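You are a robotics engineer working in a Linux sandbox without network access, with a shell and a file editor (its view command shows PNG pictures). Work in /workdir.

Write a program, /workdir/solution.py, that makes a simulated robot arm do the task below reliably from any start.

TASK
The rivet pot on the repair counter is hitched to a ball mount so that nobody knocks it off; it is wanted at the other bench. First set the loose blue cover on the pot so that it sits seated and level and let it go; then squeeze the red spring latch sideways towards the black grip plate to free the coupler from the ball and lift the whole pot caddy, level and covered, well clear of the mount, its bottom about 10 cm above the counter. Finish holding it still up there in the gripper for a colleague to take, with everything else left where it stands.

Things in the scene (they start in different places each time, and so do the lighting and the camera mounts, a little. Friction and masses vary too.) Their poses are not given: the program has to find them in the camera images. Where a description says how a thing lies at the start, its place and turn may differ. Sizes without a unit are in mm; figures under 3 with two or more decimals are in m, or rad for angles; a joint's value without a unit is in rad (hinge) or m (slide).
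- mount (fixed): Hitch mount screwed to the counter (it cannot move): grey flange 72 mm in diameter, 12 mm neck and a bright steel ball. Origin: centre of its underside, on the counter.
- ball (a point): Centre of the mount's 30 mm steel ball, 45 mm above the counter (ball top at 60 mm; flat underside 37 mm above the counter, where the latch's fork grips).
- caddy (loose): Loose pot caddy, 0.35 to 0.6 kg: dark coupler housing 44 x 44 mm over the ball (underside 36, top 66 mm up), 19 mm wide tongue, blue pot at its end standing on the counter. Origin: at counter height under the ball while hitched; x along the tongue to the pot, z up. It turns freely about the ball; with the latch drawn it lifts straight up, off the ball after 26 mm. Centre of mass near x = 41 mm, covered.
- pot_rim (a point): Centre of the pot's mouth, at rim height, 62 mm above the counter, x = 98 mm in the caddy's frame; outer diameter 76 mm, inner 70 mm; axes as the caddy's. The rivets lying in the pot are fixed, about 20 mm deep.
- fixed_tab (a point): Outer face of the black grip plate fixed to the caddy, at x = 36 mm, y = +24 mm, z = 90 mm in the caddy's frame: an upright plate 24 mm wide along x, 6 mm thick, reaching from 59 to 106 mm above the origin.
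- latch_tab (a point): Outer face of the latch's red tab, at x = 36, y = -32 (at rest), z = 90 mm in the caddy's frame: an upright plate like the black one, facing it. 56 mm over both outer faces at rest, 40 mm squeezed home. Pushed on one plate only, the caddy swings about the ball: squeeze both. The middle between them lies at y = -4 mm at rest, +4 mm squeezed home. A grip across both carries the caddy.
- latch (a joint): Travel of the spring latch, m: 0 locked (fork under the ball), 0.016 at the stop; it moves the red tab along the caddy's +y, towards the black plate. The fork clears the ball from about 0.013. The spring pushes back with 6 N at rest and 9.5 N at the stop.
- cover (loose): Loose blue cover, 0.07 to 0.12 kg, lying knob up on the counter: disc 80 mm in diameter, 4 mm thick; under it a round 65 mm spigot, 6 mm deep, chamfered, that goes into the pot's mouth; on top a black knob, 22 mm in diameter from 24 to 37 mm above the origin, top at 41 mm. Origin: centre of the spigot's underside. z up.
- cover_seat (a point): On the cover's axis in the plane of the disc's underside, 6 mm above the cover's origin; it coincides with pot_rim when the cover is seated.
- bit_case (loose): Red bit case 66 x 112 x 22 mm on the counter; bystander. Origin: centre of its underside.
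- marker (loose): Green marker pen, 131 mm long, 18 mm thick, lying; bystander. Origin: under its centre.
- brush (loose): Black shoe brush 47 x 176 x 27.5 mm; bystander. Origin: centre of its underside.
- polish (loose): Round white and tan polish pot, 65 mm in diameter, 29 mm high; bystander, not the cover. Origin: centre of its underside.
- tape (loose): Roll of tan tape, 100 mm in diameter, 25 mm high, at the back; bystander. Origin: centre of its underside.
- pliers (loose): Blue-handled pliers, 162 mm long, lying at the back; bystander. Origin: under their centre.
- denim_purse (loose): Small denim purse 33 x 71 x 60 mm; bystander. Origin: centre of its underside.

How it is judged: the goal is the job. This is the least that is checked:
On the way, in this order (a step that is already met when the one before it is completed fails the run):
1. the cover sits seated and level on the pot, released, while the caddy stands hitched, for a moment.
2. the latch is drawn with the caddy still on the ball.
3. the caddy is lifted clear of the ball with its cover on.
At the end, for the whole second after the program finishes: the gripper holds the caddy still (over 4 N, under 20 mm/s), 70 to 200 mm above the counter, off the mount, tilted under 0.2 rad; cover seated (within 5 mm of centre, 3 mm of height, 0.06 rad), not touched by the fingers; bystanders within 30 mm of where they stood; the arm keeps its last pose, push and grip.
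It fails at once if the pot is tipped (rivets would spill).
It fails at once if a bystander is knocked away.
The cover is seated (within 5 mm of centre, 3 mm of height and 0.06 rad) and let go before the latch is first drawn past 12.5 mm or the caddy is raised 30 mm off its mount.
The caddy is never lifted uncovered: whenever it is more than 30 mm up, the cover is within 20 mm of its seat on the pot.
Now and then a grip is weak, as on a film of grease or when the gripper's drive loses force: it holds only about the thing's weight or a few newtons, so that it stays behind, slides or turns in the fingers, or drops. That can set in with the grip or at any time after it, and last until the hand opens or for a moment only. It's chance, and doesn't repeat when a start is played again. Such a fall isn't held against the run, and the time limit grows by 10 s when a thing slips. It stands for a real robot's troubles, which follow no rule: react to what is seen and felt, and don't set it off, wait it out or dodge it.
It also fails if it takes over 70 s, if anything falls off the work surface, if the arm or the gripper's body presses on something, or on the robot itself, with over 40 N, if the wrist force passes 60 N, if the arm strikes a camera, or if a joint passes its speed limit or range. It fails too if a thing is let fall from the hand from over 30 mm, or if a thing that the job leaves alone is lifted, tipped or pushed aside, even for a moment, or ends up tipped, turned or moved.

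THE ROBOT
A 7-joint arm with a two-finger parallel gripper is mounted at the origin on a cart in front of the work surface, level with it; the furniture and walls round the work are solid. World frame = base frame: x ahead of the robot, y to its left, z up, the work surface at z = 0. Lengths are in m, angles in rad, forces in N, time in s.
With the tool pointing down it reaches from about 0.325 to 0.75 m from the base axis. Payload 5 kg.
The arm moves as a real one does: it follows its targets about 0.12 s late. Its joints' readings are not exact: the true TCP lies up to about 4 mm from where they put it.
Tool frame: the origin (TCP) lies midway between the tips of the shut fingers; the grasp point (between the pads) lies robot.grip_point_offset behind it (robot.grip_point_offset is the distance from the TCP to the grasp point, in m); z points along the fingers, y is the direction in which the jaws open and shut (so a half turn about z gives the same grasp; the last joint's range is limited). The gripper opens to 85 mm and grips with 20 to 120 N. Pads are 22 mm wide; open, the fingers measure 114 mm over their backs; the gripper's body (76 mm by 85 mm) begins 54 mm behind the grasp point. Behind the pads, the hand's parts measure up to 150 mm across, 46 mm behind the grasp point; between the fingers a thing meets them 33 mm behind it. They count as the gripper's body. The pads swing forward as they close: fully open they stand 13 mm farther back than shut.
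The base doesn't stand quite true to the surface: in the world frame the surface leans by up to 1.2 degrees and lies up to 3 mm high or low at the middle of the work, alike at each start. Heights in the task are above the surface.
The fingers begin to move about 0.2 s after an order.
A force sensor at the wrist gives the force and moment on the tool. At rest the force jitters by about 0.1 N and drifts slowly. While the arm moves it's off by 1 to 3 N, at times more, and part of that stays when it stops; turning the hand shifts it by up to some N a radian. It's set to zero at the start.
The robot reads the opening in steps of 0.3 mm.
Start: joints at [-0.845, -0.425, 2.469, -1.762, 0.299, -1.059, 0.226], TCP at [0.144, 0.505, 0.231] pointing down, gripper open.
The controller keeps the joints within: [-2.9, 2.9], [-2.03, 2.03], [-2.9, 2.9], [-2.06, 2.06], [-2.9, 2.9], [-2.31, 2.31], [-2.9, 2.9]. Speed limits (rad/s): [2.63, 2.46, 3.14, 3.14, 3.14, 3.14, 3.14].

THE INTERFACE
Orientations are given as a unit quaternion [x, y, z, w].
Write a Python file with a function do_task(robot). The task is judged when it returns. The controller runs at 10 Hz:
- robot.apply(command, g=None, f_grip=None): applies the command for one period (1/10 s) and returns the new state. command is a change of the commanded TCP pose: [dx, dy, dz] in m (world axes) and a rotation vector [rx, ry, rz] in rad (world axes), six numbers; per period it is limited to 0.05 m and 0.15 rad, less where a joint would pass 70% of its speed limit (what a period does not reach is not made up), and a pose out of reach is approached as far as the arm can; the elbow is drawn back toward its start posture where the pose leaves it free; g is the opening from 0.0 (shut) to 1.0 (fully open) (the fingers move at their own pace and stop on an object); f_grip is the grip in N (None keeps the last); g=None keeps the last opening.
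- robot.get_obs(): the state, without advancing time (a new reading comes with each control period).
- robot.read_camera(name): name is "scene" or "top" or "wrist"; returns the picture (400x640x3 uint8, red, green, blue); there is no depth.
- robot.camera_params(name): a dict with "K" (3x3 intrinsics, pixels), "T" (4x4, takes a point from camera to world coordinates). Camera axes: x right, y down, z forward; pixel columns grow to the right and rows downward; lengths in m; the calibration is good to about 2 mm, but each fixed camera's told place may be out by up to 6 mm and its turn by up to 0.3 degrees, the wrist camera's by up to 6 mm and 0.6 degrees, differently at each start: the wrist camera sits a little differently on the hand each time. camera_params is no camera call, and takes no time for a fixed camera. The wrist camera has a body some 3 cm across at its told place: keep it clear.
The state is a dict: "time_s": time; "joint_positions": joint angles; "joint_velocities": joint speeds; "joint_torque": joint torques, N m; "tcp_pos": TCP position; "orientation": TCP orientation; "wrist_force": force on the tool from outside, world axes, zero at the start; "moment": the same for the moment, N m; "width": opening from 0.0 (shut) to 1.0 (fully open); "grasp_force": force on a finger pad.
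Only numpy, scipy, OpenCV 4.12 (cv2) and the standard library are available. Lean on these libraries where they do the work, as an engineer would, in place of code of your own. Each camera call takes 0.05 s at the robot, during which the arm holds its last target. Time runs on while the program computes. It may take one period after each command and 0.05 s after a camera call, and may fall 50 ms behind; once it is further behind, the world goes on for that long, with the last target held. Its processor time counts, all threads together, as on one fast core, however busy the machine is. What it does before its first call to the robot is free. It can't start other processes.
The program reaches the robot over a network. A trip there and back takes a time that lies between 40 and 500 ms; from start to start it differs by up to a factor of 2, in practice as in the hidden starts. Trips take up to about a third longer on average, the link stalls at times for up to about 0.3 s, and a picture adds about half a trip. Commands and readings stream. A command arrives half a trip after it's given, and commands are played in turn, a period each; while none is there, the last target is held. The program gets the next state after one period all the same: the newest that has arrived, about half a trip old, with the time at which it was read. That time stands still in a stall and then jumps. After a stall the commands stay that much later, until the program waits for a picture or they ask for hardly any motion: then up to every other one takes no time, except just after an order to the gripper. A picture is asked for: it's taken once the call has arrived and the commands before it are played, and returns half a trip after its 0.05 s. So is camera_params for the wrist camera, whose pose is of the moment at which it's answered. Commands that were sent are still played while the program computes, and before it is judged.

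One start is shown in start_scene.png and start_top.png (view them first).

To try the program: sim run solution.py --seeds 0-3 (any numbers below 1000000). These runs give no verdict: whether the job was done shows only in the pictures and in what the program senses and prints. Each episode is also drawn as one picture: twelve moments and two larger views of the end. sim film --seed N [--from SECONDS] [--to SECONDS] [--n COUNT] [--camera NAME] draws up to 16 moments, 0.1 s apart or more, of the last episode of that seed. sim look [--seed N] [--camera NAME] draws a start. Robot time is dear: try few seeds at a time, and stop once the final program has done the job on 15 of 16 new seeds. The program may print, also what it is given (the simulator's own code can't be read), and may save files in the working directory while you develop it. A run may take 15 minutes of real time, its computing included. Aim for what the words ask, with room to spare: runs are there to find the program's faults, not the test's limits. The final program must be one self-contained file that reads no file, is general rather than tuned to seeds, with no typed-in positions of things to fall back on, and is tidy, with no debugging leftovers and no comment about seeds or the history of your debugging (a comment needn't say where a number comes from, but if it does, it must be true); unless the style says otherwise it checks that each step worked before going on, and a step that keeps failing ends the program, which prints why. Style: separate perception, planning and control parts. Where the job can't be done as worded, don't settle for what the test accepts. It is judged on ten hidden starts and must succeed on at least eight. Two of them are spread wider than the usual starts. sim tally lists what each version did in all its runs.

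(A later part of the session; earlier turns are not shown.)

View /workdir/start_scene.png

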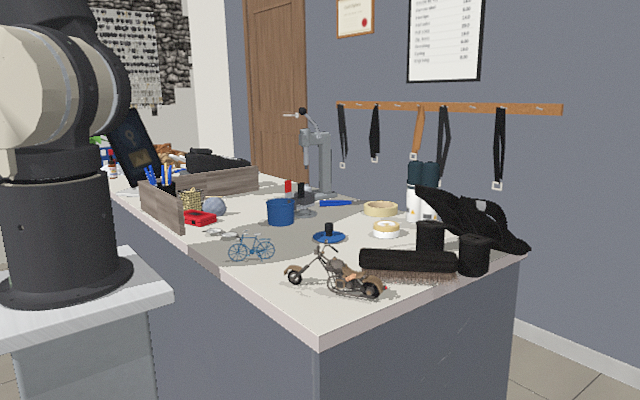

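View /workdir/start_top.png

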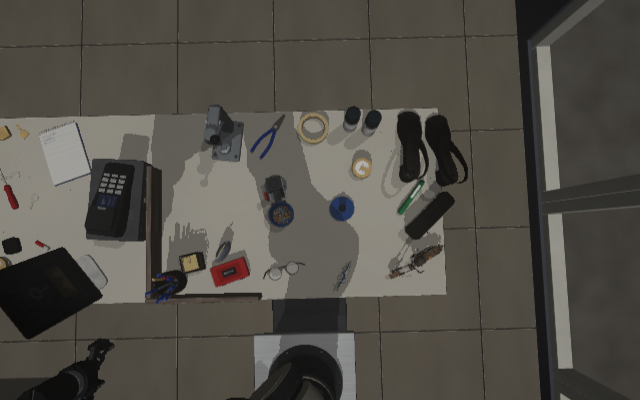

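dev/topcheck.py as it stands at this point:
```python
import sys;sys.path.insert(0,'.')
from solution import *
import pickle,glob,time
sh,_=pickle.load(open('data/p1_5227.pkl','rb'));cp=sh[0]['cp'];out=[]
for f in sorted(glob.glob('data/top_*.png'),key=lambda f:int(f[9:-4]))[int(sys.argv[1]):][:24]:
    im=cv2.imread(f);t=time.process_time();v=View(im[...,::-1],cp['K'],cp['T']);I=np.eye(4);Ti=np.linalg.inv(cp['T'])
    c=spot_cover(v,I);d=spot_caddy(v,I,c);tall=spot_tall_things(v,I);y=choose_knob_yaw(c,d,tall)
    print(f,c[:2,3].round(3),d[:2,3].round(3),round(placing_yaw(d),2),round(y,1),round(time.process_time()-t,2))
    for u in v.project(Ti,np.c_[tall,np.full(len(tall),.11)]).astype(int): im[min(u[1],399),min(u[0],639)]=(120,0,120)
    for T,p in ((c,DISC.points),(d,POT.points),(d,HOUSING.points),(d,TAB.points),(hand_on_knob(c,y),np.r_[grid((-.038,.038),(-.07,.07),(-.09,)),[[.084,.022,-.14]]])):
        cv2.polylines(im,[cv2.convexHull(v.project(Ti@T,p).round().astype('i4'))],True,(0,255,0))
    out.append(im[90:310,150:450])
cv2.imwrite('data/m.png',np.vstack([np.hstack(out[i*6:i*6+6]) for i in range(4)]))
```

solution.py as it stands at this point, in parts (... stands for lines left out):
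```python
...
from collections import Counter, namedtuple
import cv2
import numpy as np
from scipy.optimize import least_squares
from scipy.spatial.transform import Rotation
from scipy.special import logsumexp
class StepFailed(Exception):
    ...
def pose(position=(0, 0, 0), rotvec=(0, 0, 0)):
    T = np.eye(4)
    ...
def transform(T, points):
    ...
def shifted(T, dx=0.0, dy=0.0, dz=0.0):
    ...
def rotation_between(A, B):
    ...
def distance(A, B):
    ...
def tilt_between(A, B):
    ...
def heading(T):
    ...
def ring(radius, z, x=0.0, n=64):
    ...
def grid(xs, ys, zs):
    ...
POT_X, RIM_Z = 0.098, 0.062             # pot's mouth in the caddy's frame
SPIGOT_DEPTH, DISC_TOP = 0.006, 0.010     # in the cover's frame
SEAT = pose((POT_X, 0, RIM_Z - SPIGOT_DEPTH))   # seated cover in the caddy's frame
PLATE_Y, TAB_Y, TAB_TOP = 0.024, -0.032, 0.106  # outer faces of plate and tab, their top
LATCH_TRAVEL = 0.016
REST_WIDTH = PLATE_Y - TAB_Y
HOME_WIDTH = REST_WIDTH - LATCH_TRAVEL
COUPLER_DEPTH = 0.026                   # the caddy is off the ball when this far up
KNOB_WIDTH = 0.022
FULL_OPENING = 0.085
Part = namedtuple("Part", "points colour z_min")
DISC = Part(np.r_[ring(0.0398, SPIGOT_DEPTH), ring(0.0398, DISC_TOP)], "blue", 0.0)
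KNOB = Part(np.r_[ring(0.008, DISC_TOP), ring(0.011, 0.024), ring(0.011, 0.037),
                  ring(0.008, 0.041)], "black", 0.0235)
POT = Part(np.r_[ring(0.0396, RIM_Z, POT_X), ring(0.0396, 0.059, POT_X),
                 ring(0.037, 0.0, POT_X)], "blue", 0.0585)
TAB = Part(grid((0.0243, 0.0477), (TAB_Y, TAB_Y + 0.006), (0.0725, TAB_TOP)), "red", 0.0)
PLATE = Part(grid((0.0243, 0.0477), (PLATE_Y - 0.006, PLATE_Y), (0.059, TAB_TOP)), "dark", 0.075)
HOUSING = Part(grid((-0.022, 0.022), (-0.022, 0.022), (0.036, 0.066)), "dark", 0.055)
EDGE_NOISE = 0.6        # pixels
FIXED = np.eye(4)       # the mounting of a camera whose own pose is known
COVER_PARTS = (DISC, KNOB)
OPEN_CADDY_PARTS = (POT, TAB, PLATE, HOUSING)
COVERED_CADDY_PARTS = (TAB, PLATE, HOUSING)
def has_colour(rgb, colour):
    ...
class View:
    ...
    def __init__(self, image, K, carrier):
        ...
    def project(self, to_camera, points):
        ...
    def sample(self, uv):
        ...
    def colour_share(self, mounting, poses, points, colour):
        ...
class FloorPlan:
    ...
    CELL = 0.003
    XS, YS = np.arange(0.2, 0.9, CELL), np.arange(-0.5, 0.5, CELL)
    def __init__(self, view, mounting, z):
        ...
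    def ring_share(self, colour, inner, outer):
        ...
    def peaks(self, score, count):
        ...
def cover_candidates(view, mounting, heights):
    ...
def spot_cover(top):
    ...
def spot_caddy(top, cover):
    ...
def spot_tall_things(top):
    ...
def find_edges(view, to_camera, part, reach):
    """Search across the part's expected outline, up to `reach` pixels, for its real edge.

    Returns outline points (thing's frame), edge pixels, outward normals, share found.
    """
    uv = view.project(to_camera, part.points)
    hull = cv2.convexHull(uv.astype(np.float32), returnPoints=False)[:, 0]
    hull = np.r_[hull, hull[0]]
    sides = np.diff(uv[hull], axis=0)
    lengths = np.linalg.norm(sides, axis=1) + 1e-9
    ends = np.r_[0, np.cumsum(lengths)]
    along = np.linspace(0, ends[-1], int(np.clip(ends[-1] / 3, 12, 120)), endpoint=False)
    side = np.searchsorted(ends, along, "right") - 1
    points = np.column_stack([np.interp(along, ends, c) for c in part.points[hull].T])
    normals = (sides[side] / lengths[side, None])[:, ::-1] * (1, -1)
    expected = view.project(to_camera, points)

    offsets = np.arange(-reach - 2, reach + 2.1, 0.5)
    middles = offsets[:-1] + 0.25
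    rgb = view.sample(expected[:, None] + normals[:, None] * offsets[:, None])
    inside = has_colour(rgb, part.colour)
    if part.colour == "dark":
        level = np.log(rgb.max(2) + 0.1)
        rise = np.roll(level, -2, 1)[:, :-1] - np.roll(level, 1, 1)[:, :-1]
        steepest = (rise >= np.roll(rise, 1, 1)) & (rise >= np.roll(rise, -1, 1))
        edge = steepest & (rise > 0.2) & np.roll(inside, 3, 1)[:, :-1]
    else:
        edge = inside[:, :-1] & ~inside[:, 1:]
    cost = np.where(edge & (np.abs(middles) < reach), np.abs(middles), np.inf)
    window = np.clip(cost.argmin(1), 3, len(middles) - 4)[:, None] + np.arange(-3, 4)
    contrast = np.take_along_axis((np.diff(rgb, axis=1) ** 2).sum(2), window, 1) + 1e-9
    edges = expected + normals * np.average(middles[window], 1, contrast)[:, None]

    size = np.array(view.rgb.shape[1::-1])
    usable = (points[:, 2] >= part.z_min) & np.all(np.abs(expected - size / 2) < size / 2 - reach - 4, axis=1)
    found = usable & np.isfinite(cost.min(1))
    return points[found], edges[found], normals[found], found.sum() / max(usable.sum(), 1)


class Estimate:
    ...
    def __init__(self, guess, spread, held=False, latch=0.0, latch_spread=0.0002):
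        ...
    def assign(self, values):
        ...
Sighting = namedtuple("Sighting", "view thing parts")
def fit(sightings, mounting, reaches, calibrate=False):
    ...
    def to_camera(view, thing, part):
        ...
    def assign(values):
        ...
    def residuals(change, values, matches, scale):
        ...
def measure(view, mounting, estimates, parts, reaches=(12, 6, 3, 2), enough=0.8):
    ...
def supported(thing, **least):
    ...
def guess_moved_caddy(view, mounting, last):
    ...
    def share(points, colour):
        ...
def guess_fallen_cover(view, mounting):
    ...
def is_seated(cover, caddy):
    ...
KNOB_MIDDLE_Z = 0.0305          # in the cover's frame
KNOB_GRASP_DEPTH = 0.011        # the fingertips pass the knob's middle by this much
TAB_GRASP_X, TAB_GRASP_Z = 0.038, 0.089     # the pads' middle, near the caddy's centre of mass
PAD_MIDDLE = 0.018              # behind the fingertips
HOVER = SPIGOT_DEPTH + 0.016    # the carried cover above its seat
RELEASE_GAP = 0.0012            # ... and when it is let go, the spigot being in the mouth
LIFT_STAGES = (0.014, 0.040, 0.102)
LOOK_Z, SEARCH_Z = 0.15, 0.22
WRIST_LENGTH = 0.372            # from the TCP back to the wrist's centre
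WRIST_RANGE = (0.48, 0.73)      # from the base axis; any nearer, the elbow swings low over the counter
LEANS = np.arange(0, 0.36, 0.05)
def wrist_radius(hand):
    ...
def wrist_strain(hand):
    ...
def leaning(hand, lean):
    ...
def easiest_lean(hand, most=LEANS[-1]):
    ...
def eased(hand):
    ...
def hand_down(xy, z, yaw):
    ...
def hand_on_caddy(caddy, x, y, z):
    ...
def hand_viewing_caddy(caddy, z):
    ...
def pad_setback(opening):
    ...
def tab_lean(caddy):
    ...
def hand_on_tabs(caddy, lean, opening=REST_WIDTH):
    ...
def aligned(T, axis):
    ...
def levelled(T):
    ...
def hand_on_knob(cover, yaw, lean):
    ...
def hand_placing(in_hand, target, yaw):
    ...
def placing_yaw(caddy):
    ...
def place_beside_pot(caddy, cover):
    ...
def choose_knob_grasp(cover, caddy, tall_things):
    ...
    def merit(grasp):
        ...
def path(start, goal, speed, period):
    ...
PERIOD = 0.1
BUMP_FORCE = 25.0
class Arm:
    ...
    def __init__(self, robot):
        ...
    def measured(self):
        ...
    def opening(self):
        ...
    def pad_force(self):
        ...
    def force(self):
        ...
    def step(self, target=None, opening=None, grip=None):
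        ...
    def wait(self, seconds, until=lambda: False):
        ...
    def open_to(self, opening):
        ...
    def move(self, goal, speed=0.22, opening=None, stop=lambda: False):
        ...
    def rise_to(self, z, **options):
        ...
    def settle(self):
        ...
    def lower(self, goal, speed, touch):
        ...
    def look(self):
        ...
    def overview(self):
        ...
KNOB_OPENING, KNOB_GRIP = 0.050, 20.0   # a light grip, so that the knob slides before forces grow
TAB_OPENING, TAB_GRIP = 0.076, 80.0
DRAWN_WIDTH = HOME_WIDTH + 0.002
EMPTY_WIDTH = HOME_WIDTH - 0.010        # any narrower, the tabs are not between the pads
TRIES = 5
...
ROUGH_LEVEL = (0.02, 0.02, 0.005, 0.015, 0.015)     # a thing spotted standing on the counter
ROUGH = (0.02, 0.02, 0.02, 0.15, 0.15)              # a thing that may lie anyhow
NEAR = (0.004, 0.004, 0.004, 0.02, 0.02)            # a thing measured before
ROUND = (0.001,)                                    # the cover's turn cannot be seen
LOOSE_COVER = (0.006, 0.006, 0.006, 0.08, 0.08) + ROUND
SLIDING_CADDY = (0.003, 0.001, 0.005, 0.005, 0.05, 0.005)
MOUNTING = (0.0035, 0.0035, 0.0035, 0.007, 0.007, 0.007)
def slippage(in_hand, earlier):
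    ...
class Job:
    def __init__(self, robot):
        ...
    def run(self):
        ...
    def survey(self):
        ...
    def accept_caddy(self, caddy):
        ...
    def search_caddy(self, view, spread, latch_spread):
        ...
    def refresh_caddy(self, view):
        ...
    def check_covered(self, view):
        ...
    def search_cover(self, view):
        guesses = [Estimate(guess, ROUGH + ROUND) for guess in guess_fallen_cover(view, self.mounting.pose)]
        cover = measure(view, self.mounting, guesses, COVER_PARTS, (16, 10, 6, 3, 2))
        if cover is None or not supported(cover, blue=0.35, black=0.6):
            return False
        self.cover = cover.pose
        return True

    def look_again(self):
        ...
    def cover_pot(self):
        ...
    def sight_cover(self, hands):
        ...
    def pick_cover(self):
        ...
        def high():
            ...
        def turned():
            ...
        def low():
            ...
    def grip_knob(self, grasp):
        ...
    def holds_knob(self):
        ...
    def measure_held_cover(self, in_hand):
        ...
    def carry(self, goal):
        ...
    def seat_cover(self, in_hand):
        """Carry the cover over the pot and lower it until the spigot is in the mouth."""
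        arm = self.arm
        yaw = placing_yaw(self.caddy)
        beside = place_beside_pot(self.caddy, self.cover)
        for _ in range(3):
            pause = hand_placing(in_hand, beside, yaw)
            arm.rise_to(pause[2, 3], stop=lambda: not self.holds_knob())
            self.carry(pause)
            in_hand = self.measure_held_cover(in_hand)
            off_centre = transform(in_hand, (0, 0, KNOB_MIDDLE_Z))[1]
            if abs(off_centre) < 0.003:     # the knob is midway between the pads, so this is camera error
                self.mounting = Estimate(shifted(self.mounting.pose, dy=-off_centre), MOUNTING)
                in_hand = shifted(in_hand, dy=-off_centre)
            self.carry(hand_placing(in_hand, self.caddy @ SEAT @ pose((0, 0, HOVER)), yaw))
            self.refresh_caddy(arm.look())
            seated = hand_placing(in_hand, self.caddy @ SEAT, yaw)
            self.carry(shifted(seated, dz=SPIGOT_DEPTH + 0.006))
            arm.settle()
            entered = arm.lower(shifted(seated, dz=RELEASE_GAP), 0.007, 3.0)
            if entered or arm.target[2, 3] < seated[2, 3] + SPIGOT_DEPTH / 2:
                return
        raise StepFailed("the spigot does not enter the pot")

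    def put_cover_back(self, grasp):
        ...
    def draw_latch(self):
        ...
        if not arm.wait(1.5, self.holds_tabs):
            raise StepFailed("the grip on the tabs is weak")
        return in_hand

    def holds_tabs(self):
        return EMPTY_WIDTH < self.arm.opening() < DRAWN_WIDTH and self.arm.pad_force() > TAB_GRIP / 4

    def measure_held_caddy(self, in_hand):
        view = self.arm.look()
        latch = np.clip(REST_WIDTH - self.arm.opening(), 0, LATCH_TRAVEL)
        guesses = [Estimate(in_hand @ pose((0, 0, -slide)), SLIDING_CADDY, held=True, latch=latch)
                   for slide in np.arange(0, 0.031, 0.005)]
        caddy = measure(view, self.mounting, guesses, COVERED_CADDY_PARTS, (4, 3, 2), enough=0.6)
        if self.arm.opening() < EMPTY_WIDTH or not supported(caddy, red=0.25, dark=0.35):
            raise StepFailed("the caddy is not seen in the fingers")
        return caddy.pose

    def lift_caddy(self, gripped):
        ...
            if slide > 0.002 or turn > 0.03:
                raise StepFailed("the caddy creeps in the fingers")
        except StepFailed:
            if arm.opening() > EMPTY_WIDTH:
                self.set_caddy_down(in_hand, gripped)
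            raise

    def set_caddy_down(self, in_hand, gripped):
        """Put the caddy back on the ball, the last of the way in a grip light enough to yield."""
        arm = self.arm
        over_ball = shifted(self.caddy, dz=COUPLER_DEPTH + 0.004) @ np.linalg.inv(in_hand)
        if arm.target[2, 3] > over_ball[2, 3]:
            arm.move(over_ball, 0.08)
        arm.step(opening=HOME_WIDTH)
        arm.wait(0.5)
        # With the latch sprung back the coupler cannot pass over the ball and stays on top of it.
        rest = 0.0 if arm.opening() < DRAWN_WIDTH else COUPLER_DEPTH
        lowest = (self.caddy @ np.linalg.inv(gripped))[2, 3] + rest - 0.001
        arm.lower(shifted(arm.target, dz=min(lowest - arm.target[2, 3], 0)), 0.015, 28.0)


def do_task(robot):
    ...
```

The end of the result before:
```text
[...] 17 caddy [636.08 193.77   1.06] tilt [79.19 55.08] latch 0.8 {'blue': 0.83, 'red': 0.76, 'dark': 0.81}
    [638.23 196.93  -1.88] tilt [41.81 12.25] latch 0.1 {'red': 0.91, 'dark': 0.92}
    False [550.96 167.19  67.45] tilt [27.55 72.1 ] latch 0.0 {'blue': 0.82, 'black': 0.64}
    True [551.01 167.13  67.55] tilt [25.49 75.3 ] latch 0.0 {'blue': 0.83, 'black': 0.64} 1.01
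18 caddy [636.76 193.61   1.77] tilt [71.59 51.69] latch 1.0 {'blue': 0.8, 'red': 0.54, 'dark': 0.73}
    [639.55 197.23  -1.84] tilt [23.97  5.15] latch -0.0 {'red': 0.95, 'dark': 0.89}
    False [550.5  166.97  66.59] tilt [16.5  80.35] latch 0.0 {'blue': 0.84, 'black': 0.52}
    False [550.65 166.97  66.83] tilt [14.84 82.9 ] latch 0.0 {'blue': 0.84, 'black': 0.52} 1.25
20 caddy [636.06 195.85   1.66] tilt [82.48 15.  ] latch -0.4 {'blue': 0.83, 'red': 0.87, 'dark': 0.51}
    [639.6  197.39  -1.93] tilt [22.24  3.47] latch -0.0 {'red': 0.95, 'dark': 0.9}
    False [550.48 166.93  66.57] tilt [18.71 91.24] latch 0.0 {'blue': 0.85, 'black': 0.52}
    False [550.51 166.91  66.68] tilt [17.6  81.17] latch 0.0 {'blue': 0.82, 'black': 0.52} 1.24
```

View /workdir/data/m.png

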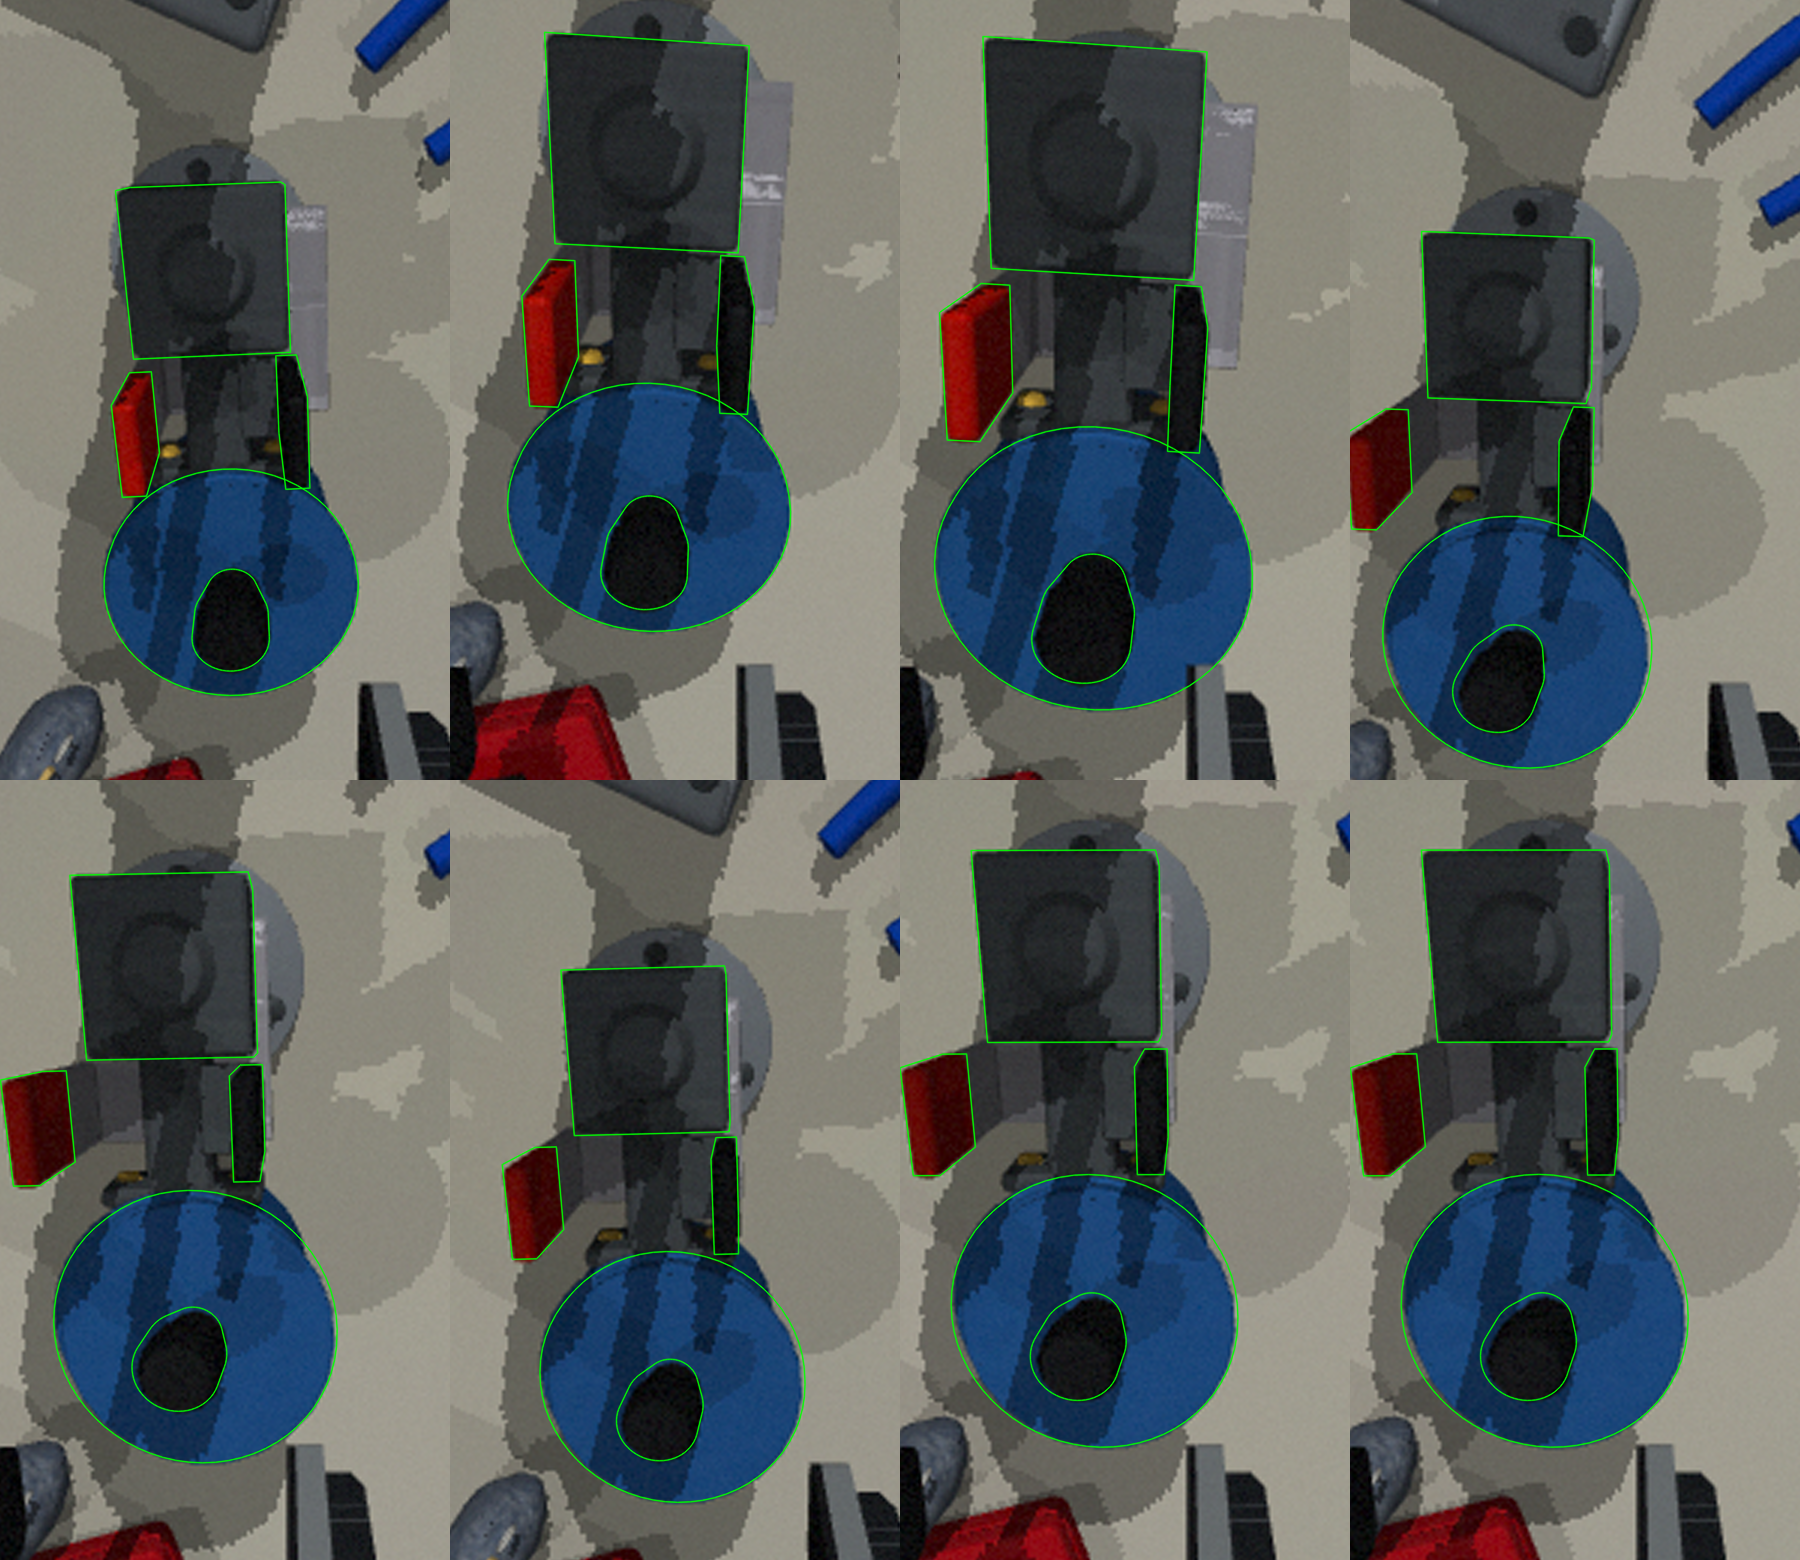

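```bash
cd /workdir; python3 - <<'E'
exec(open('dev/ed.py').read())
rep('''    if part.colour == "dark":
        level''','''    if part.colour in ("dark", "black"):
        level''')
between('    def measure_held_caddy','    def set_caddy_down','''    def measure_held_caddy(self, gripped):
        """The caddy's pose in the hand, allowing that it has slid down or turned between the pads."""
        view = self.arm.look()
        latch = np.clip(REST_WIDTH - self.arm.opening(), 0, LATCH_TRAVEL)
        pads = np.array((TAB_GRASP_X, 0, TAB_GRASP_Z))
        guesses = [Estimate(gripped @ pose(pads - (0, 0, slide), (0, turn, 0)) @ pose(-pads),
                            SLIDING_CADDY, held=True, latch=latch)
                   for turn in (0, 0.08, -0.08, 0.16, -0.16) for slide in np.arange(0, 0.03, 0.005)]
        caddy = measure(view, self.mounting, guesses, COVERED_CADDY_PARTS, (4, 3, 2), enough=0.68)
        if self.arm.opening() < EMPTY_WIDTH or not supported(caddy, red=0.25, dark=0.35):
            raise StepFailed("the caddy is not seen in the fingers")
        return caddy.pose

    def lift_caddy(self, gripped):
        """Lift in stages, checking after each, and twice at the top, that nothing slides."""
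        arm = self.arm
        top = levelled(self.caddy)
        top[2, 3] = LIFT_STAGES[-1]
        stages = [shifted(self.caddy, dz=height) for height in LIFT_STAGES[:-1]] + [top, top]
        in_hand = gripped
        try:
            for stage in stages:
                firm = arm.move(stage @ np.linalg.inv(gripped), 0.05, stop=lambda: not self.holds_tabs())
                previous, in_hand = in_hand, self.measure_held_caddy(gripped)
                slide, turn = slippage(in_hand, gripped)
                if not (firm and self.holds_tabs()) or slide > 0.007 or turn > 0.09:
                    raise StepFailed("the caddy has slid in the fingers")
            slide, turn = slippage(in_hand, previous)
            if slide > 0.0025 or turn > 0.035:
                raise StepFailed("the caddy creeps in the fingers")
        except StepFailed:
            if arm.opening() > EMPTY_WIDTH:
                self.set_caddy_down(in_hand, gripped)
            raise

''')
rep("arm.rise_to(pause[2, 3], stop","arm.rise_to(max(pause[2, 3], arm.target[2, 3] + 0.012), stop")
rep("supported(cover, blue=0.35, black=0.6)","supported(cover, blue=0.35, black=0.5)")
save()
E
python3 - <<'E'
exec(open('dev/offline.py').read())
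for f,idx in (('2261921',(8,9,10)),('2259564',(-5,-4,-3,-2,-1)),('2257215',(-5,-4,-3,-2,-1)),('2254379',(-5,-4,-3,-2,-1))):
    d=load(f'data/run_{f}.pkl');j=job(d)
    j.refresh_caddy(d['views'][idx[0]]);print(f,P(m.e))
    g=np.linalg.inv(hand_on_tabs(j.caddy,0,HOME_WIDTH))@j.caddy
    class A: opening=lambda:.0363
    j.arm=A
    for i in idx[1:]:
        A.look=lambda:d['views'][i];h=j.measure_held_caddy(g);print('   ',D(m.e),np.array(slippage(h,g))*1e3)
    pads=np.array((TAB_GRASP_X,0,TAB_GRASP_Z))
    for sl,tu in ((.004,0),(.008,0),(.013,0),(.022,0),(0,.06),(0,-.12),(.007,.13)):
        g2=g@pose(pads+(0,0,sl),(0,tu,0))@pose(-pads);t=time.process_time();h2=j.measure_held_caddy(g2);print('      sim',sl,tu,np.array(slippage(h2,g2))*1e3,'err',np.array(slippage(h2,h))*1e3,'%.2f'%(time.process_time()-t))
d=load('data/run_2261921.pkl');j=job(d)
for i in (7,11,13,15,16,18):
    v=d['views'][i];j.search_caddy(v,ROUGH,.008);j.refresh_caddy(v);print(i,j.check_covered(v),P(m.e));print('   ',j.search_cover(v),P(m.e))
d=load('data/run_2257977.pkl');j=job(d)
for i in (5,7):
    v=d['views'][i];j.search_caddy(v,ROUGH,.008);j.refresh_caddy(v);print('open pot',j.check_covered(v),P(m.e));print('   ',j.search_cover(v),P(m.e))
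E
sed -i 's/spot_cover(v,I);d=spot_caddy(v,I,c);tall=spot_tall_things(v,I);y=choose_knob_yaw(c,d,tall)/spot_cover(v);d=spot_caddy(v,c);tall=spot_tall_things(v);y,l=choose_knob_grasp(c,d,tall)/; s/hand_on_knob(c,y)/hand_on_knob(c,y,l)/; s/round(y,1),/round(y,1),round(l,2),/; s/grid((-.038,.038),(-.07,.07),(-.09,))/grid((-.02,.02),(-.068,.068),(-.09,))/' dev/topcheck.py
for s in $(seq 28 75); do f=$(sim look --seed $s --camera top | awk '{print $2}'); cp $f data/top_$s.png; done; python3 dev/topcheck.py 0 >/dev/null; cp data/m.png data/m0.png;python3 dev/topcheck.py 24 >/dev/null; cp data/m.png data/m1.png;python3 dev/topcheck.py 48 > /dev/null; python3 -c "
import cv2,numpy as np
cv2.imwrite('data/m.png',np.vstack([cv2.imread('data/m1.png'),cv2.imread('data/m.png')]))"
```

View /workdir/data/m.png

```text
2261921 [641.37 197.06  -2.72] tilt [ 9.81 -3.77] latch -0.2 {'red': 1.0, 'dark': 0.92}
    d [-1.04 -0.13 -2.72] mm [ 9.05 22.86 -9.38] mrad {'red': 0.77, 'dark': 0.78} [ 3.79 24.58]
    d [-0.55 -0.02 -2.4 ] mm [  9.51  17.9  -10.25] mrad {'red': 0.79, 'dark': 0.76} [ 3.32 20.27]
      sim 0.004 0 [ 7.06 22.67] err [0.15 2.4 ] 0.04
      sim 0.008 0 [11.08 22.35] err [0.11 2.16] 0.07
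      sim 0.013 0 [16.05 22.35] err [0.11 2.16] 0.10
      sim 0.022 0 [24.53  7.77] err [ 0.88 21.58] 0.13
      sim 0 0.06 [ 3.84 33.3 ] err [ 0.17 10.77] 0.03
      sim 0 -0.12 [  3.32 123.7 ] err [ 0.15 14.54] 0.04
      sim 0.007 0.13 [10.55 94.1 ] err [ 0.29 19.26] 0.04
2259564 [607.98 119.68  -3.62] tilt [  9.72 -10.33] latch -0.2 {'red': 0.98, 'dark': 0.92}
    d [-1.09  0.08 -2.22] mm [ 9.46 20.85 -8.48] mrad {'red': 0.75, 'dark': 0.87} [ 3.15 22.9 ]
    d [-1.04  0.08 -2.26] mm [ 9.59 20.4  -8.7 ] mrad {'red': 0.76, 'dark': 0.79} [ 3.18 22.54]
    d [-1.53  0.35 -1.66] mm [ 11.27  25.51 -11.12] mrad {'red': 0.75, 'dark': 0.79} [ 2.76 27.89]
    d [-1.67  0.43 -1.55] mm [ 12.06  26.5  -11.  ] mrad {'red': 0.72, 'dark': 0.81} [ 2.68 29.12]
      sim 0.004 0 [ 6.94 23.63] err [0.39 5.66] 0.03
      sim 0.008 0 [10.77 23.07] err [0.26 6.49] 0.04
      sim 0.013 0 [15.75 23.07] err [0.26 6.49] 0.07
      sim 0.022 0 [24.62 27.18] err [0.09 1.96] 0.16
      sim 0 0.06 [ 2.94 30.77] err [0.06 5.79] 0.03
      sim 0 -0.12 [  3.32 123.84] err [ 0.33 23.18] 0.03
      sim 0.007 0.13 [ 9.54 92.14] err [ 0.54 12.85] 0.04
2257215 [529.08  62.46  -0.82] tilt [ 7.72 -5.93] latch -0.1 {'red': 0.97, 'dark': 0.84}
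    d [-0.12  0.26 -1.91] mm [11.93  6.   -8.33] mrad {'red': 0.75, 'dark': 0.71} [ 2.3  13.35]
    d [ 0.02  0.2  -1.99] mm [11.46  5.57 -9.19] mrad {'red': 0.73, 'dark': 0.73} [ 2.4  12.75]
    d [-0.32  0.21 -1.96] mm [11.48  8.6  -9.2 ] mrad {'red': 0.73, 'dark': 0.78} [ 2.46 14.34]
    d [-0.31  0.38 -1.75] mm [13.12  8.9  -9.5 ] mrad {'red': 0.75, 'dark': 0.79} [ 2.26 15.85]
      sim 0.004 0 [ 6.11 14.85] err [0.01 1.5 ] 0.03
      sim 0.008 0 [10.06 15.07] err [0.02 0.88] 0.06
      sim 0.013 0 [15.05 15.07] err [0.02 0.88] 0.09
      sim 0.022 0 [24.15 14.51] err [0.1  1.43] 0.16
      sim 0 0.06 [ 2.89 48.32] err [0.26 4.62] 0.03
      sim 0 -0.12 [  2.72 114.65] err [ 0.2  14.86] 0.03
      sim 0.007 0.13 [ 10.07 108.26] err [ 0.47 13.8 ] 0.06
2254379 [550.35  31.96  -1.11] tilt [ 4.34 -7.91] latch -0.2 {'red': 0.95, 'dark': 0.87}
    d [-0.78  0.36 -1.96] mm [ 11.81  14.58 -11.22] mrad {'red': 0.72, 'dark': 0.83} [ 2.65 18.76]
    d [-1.14  0.29 -2.06] mm [ 11.02  19.15 -11.9 ] mrad {'red': 0.75, 'dark': 0.82} [ 2.92 22.09]
    d [-1.32  0.62 -1.43] mm [ 13.59  19.22 -13.31] mrad {'red': 0.78, 'dark': 0.78} [ 2.28 23.54]
    d [-1.3   0.56 -1.5 ] mm [ 13.01  19.82 -14.41] mrad {'red': 0.78, 'dark': 0.79} [ 2.4 23.7]
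      sim 0.004 0 [ 6.59 24.64] err [0.31 1.66] 0.03
      sim 0.008 0 [10.38 24.05] err [0.14 0.52] 0.06
      sim 0.013 0 [15.37 24.05] err [0.14 0.52] 0.09
      sim 0.022 0 [24.31 22.89] err [0.13 0.84] 0.14
      sim 0 0.06 [ 2.82 34.06] err [0.18 9.34] 0.03
      sim 0 -0.12 [  2.87 124.07] err [ 0.31 16.27] 0.03
      sim 0.007 0.13 [10.17 94.99] err [ 0.52 16.29] 0.07
7 True [548.06 172.48  55.75] tilt [2.56 0.83] latch 0.0 {'blue': 0.93, 'black': 0.96}
    True [548.06 172.49  55.77] tilt [ 1.33 -1.21] latch 0.0 {'blue': 0.93, 'black': 0.96}
11 True [549.47 165.34  60.51] tilt [-81.64 -65.  ] latch 0.0 {'blue': 0.95, 'black': 0.95}
    True [549.49 165.36  60.57] tilt [-81.03 -63.47] latch 0.0 {'blue': 0.96, 'black': 0.9}
13 True [549.44 164.48  59.58] tilt [-81.26 -62.8 ] latch 0.0 {'blue': 0.9, 'black': 1.0}
    True [549.43 164.5   59.58] tilt [-82.34 -62.64] latch 0.0 {'blue': 0.89, 'black': 0.93}
15 False [551.79 167.2   67.55] tilt [23.72 81.36] latch 0.0 {'blue': 0.82, 'black': 0.61}
    True [552.42 167.16  68.37] tilt [20.88 81.18] latch 0.0 {'blue': 0.77, 'black': 0.61}
16 False [549.74 166.63  65.91] tilt [31.25 69.28] latch 0.0 {'blue': 0.8, 'black': 0.64}
    True [549.94 166.65  66.26] tilt [25.28 64.07] latch 0.0 {'blue': 0.81, 'black': 0.72}
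18 False [550.34 166.91  66.31] tilt [24.29 66.86] latch 0.0 {'blue': 0.81, 'black': 0.64}
    True [550.41 166.91  66.44] tilt [22.25 70.18] latch 0.0 {'blue': 0.8, 'black': 0.64}
open pot False [512.47 138.59  49.88] tilt [-8.89 10.97] latch 0.0 {'blue': 0.93, 'black': 0.0}
    False [512.46 138.61  49.93] tilt [-9.25 12.06] latch 0.0 {'blue': 0.91, 'black': 0.0}
open pot False [512.31 138.26  49.82] tilt [-8.28 15.7 ] latch 0.0 {'blue': 0.94, 'black': 0.0}
    False [512.26 138.28  49.74] tilt [-9.35 13.07] latch 0.0 {'blue': 0.94, 'black': 0.0}
```

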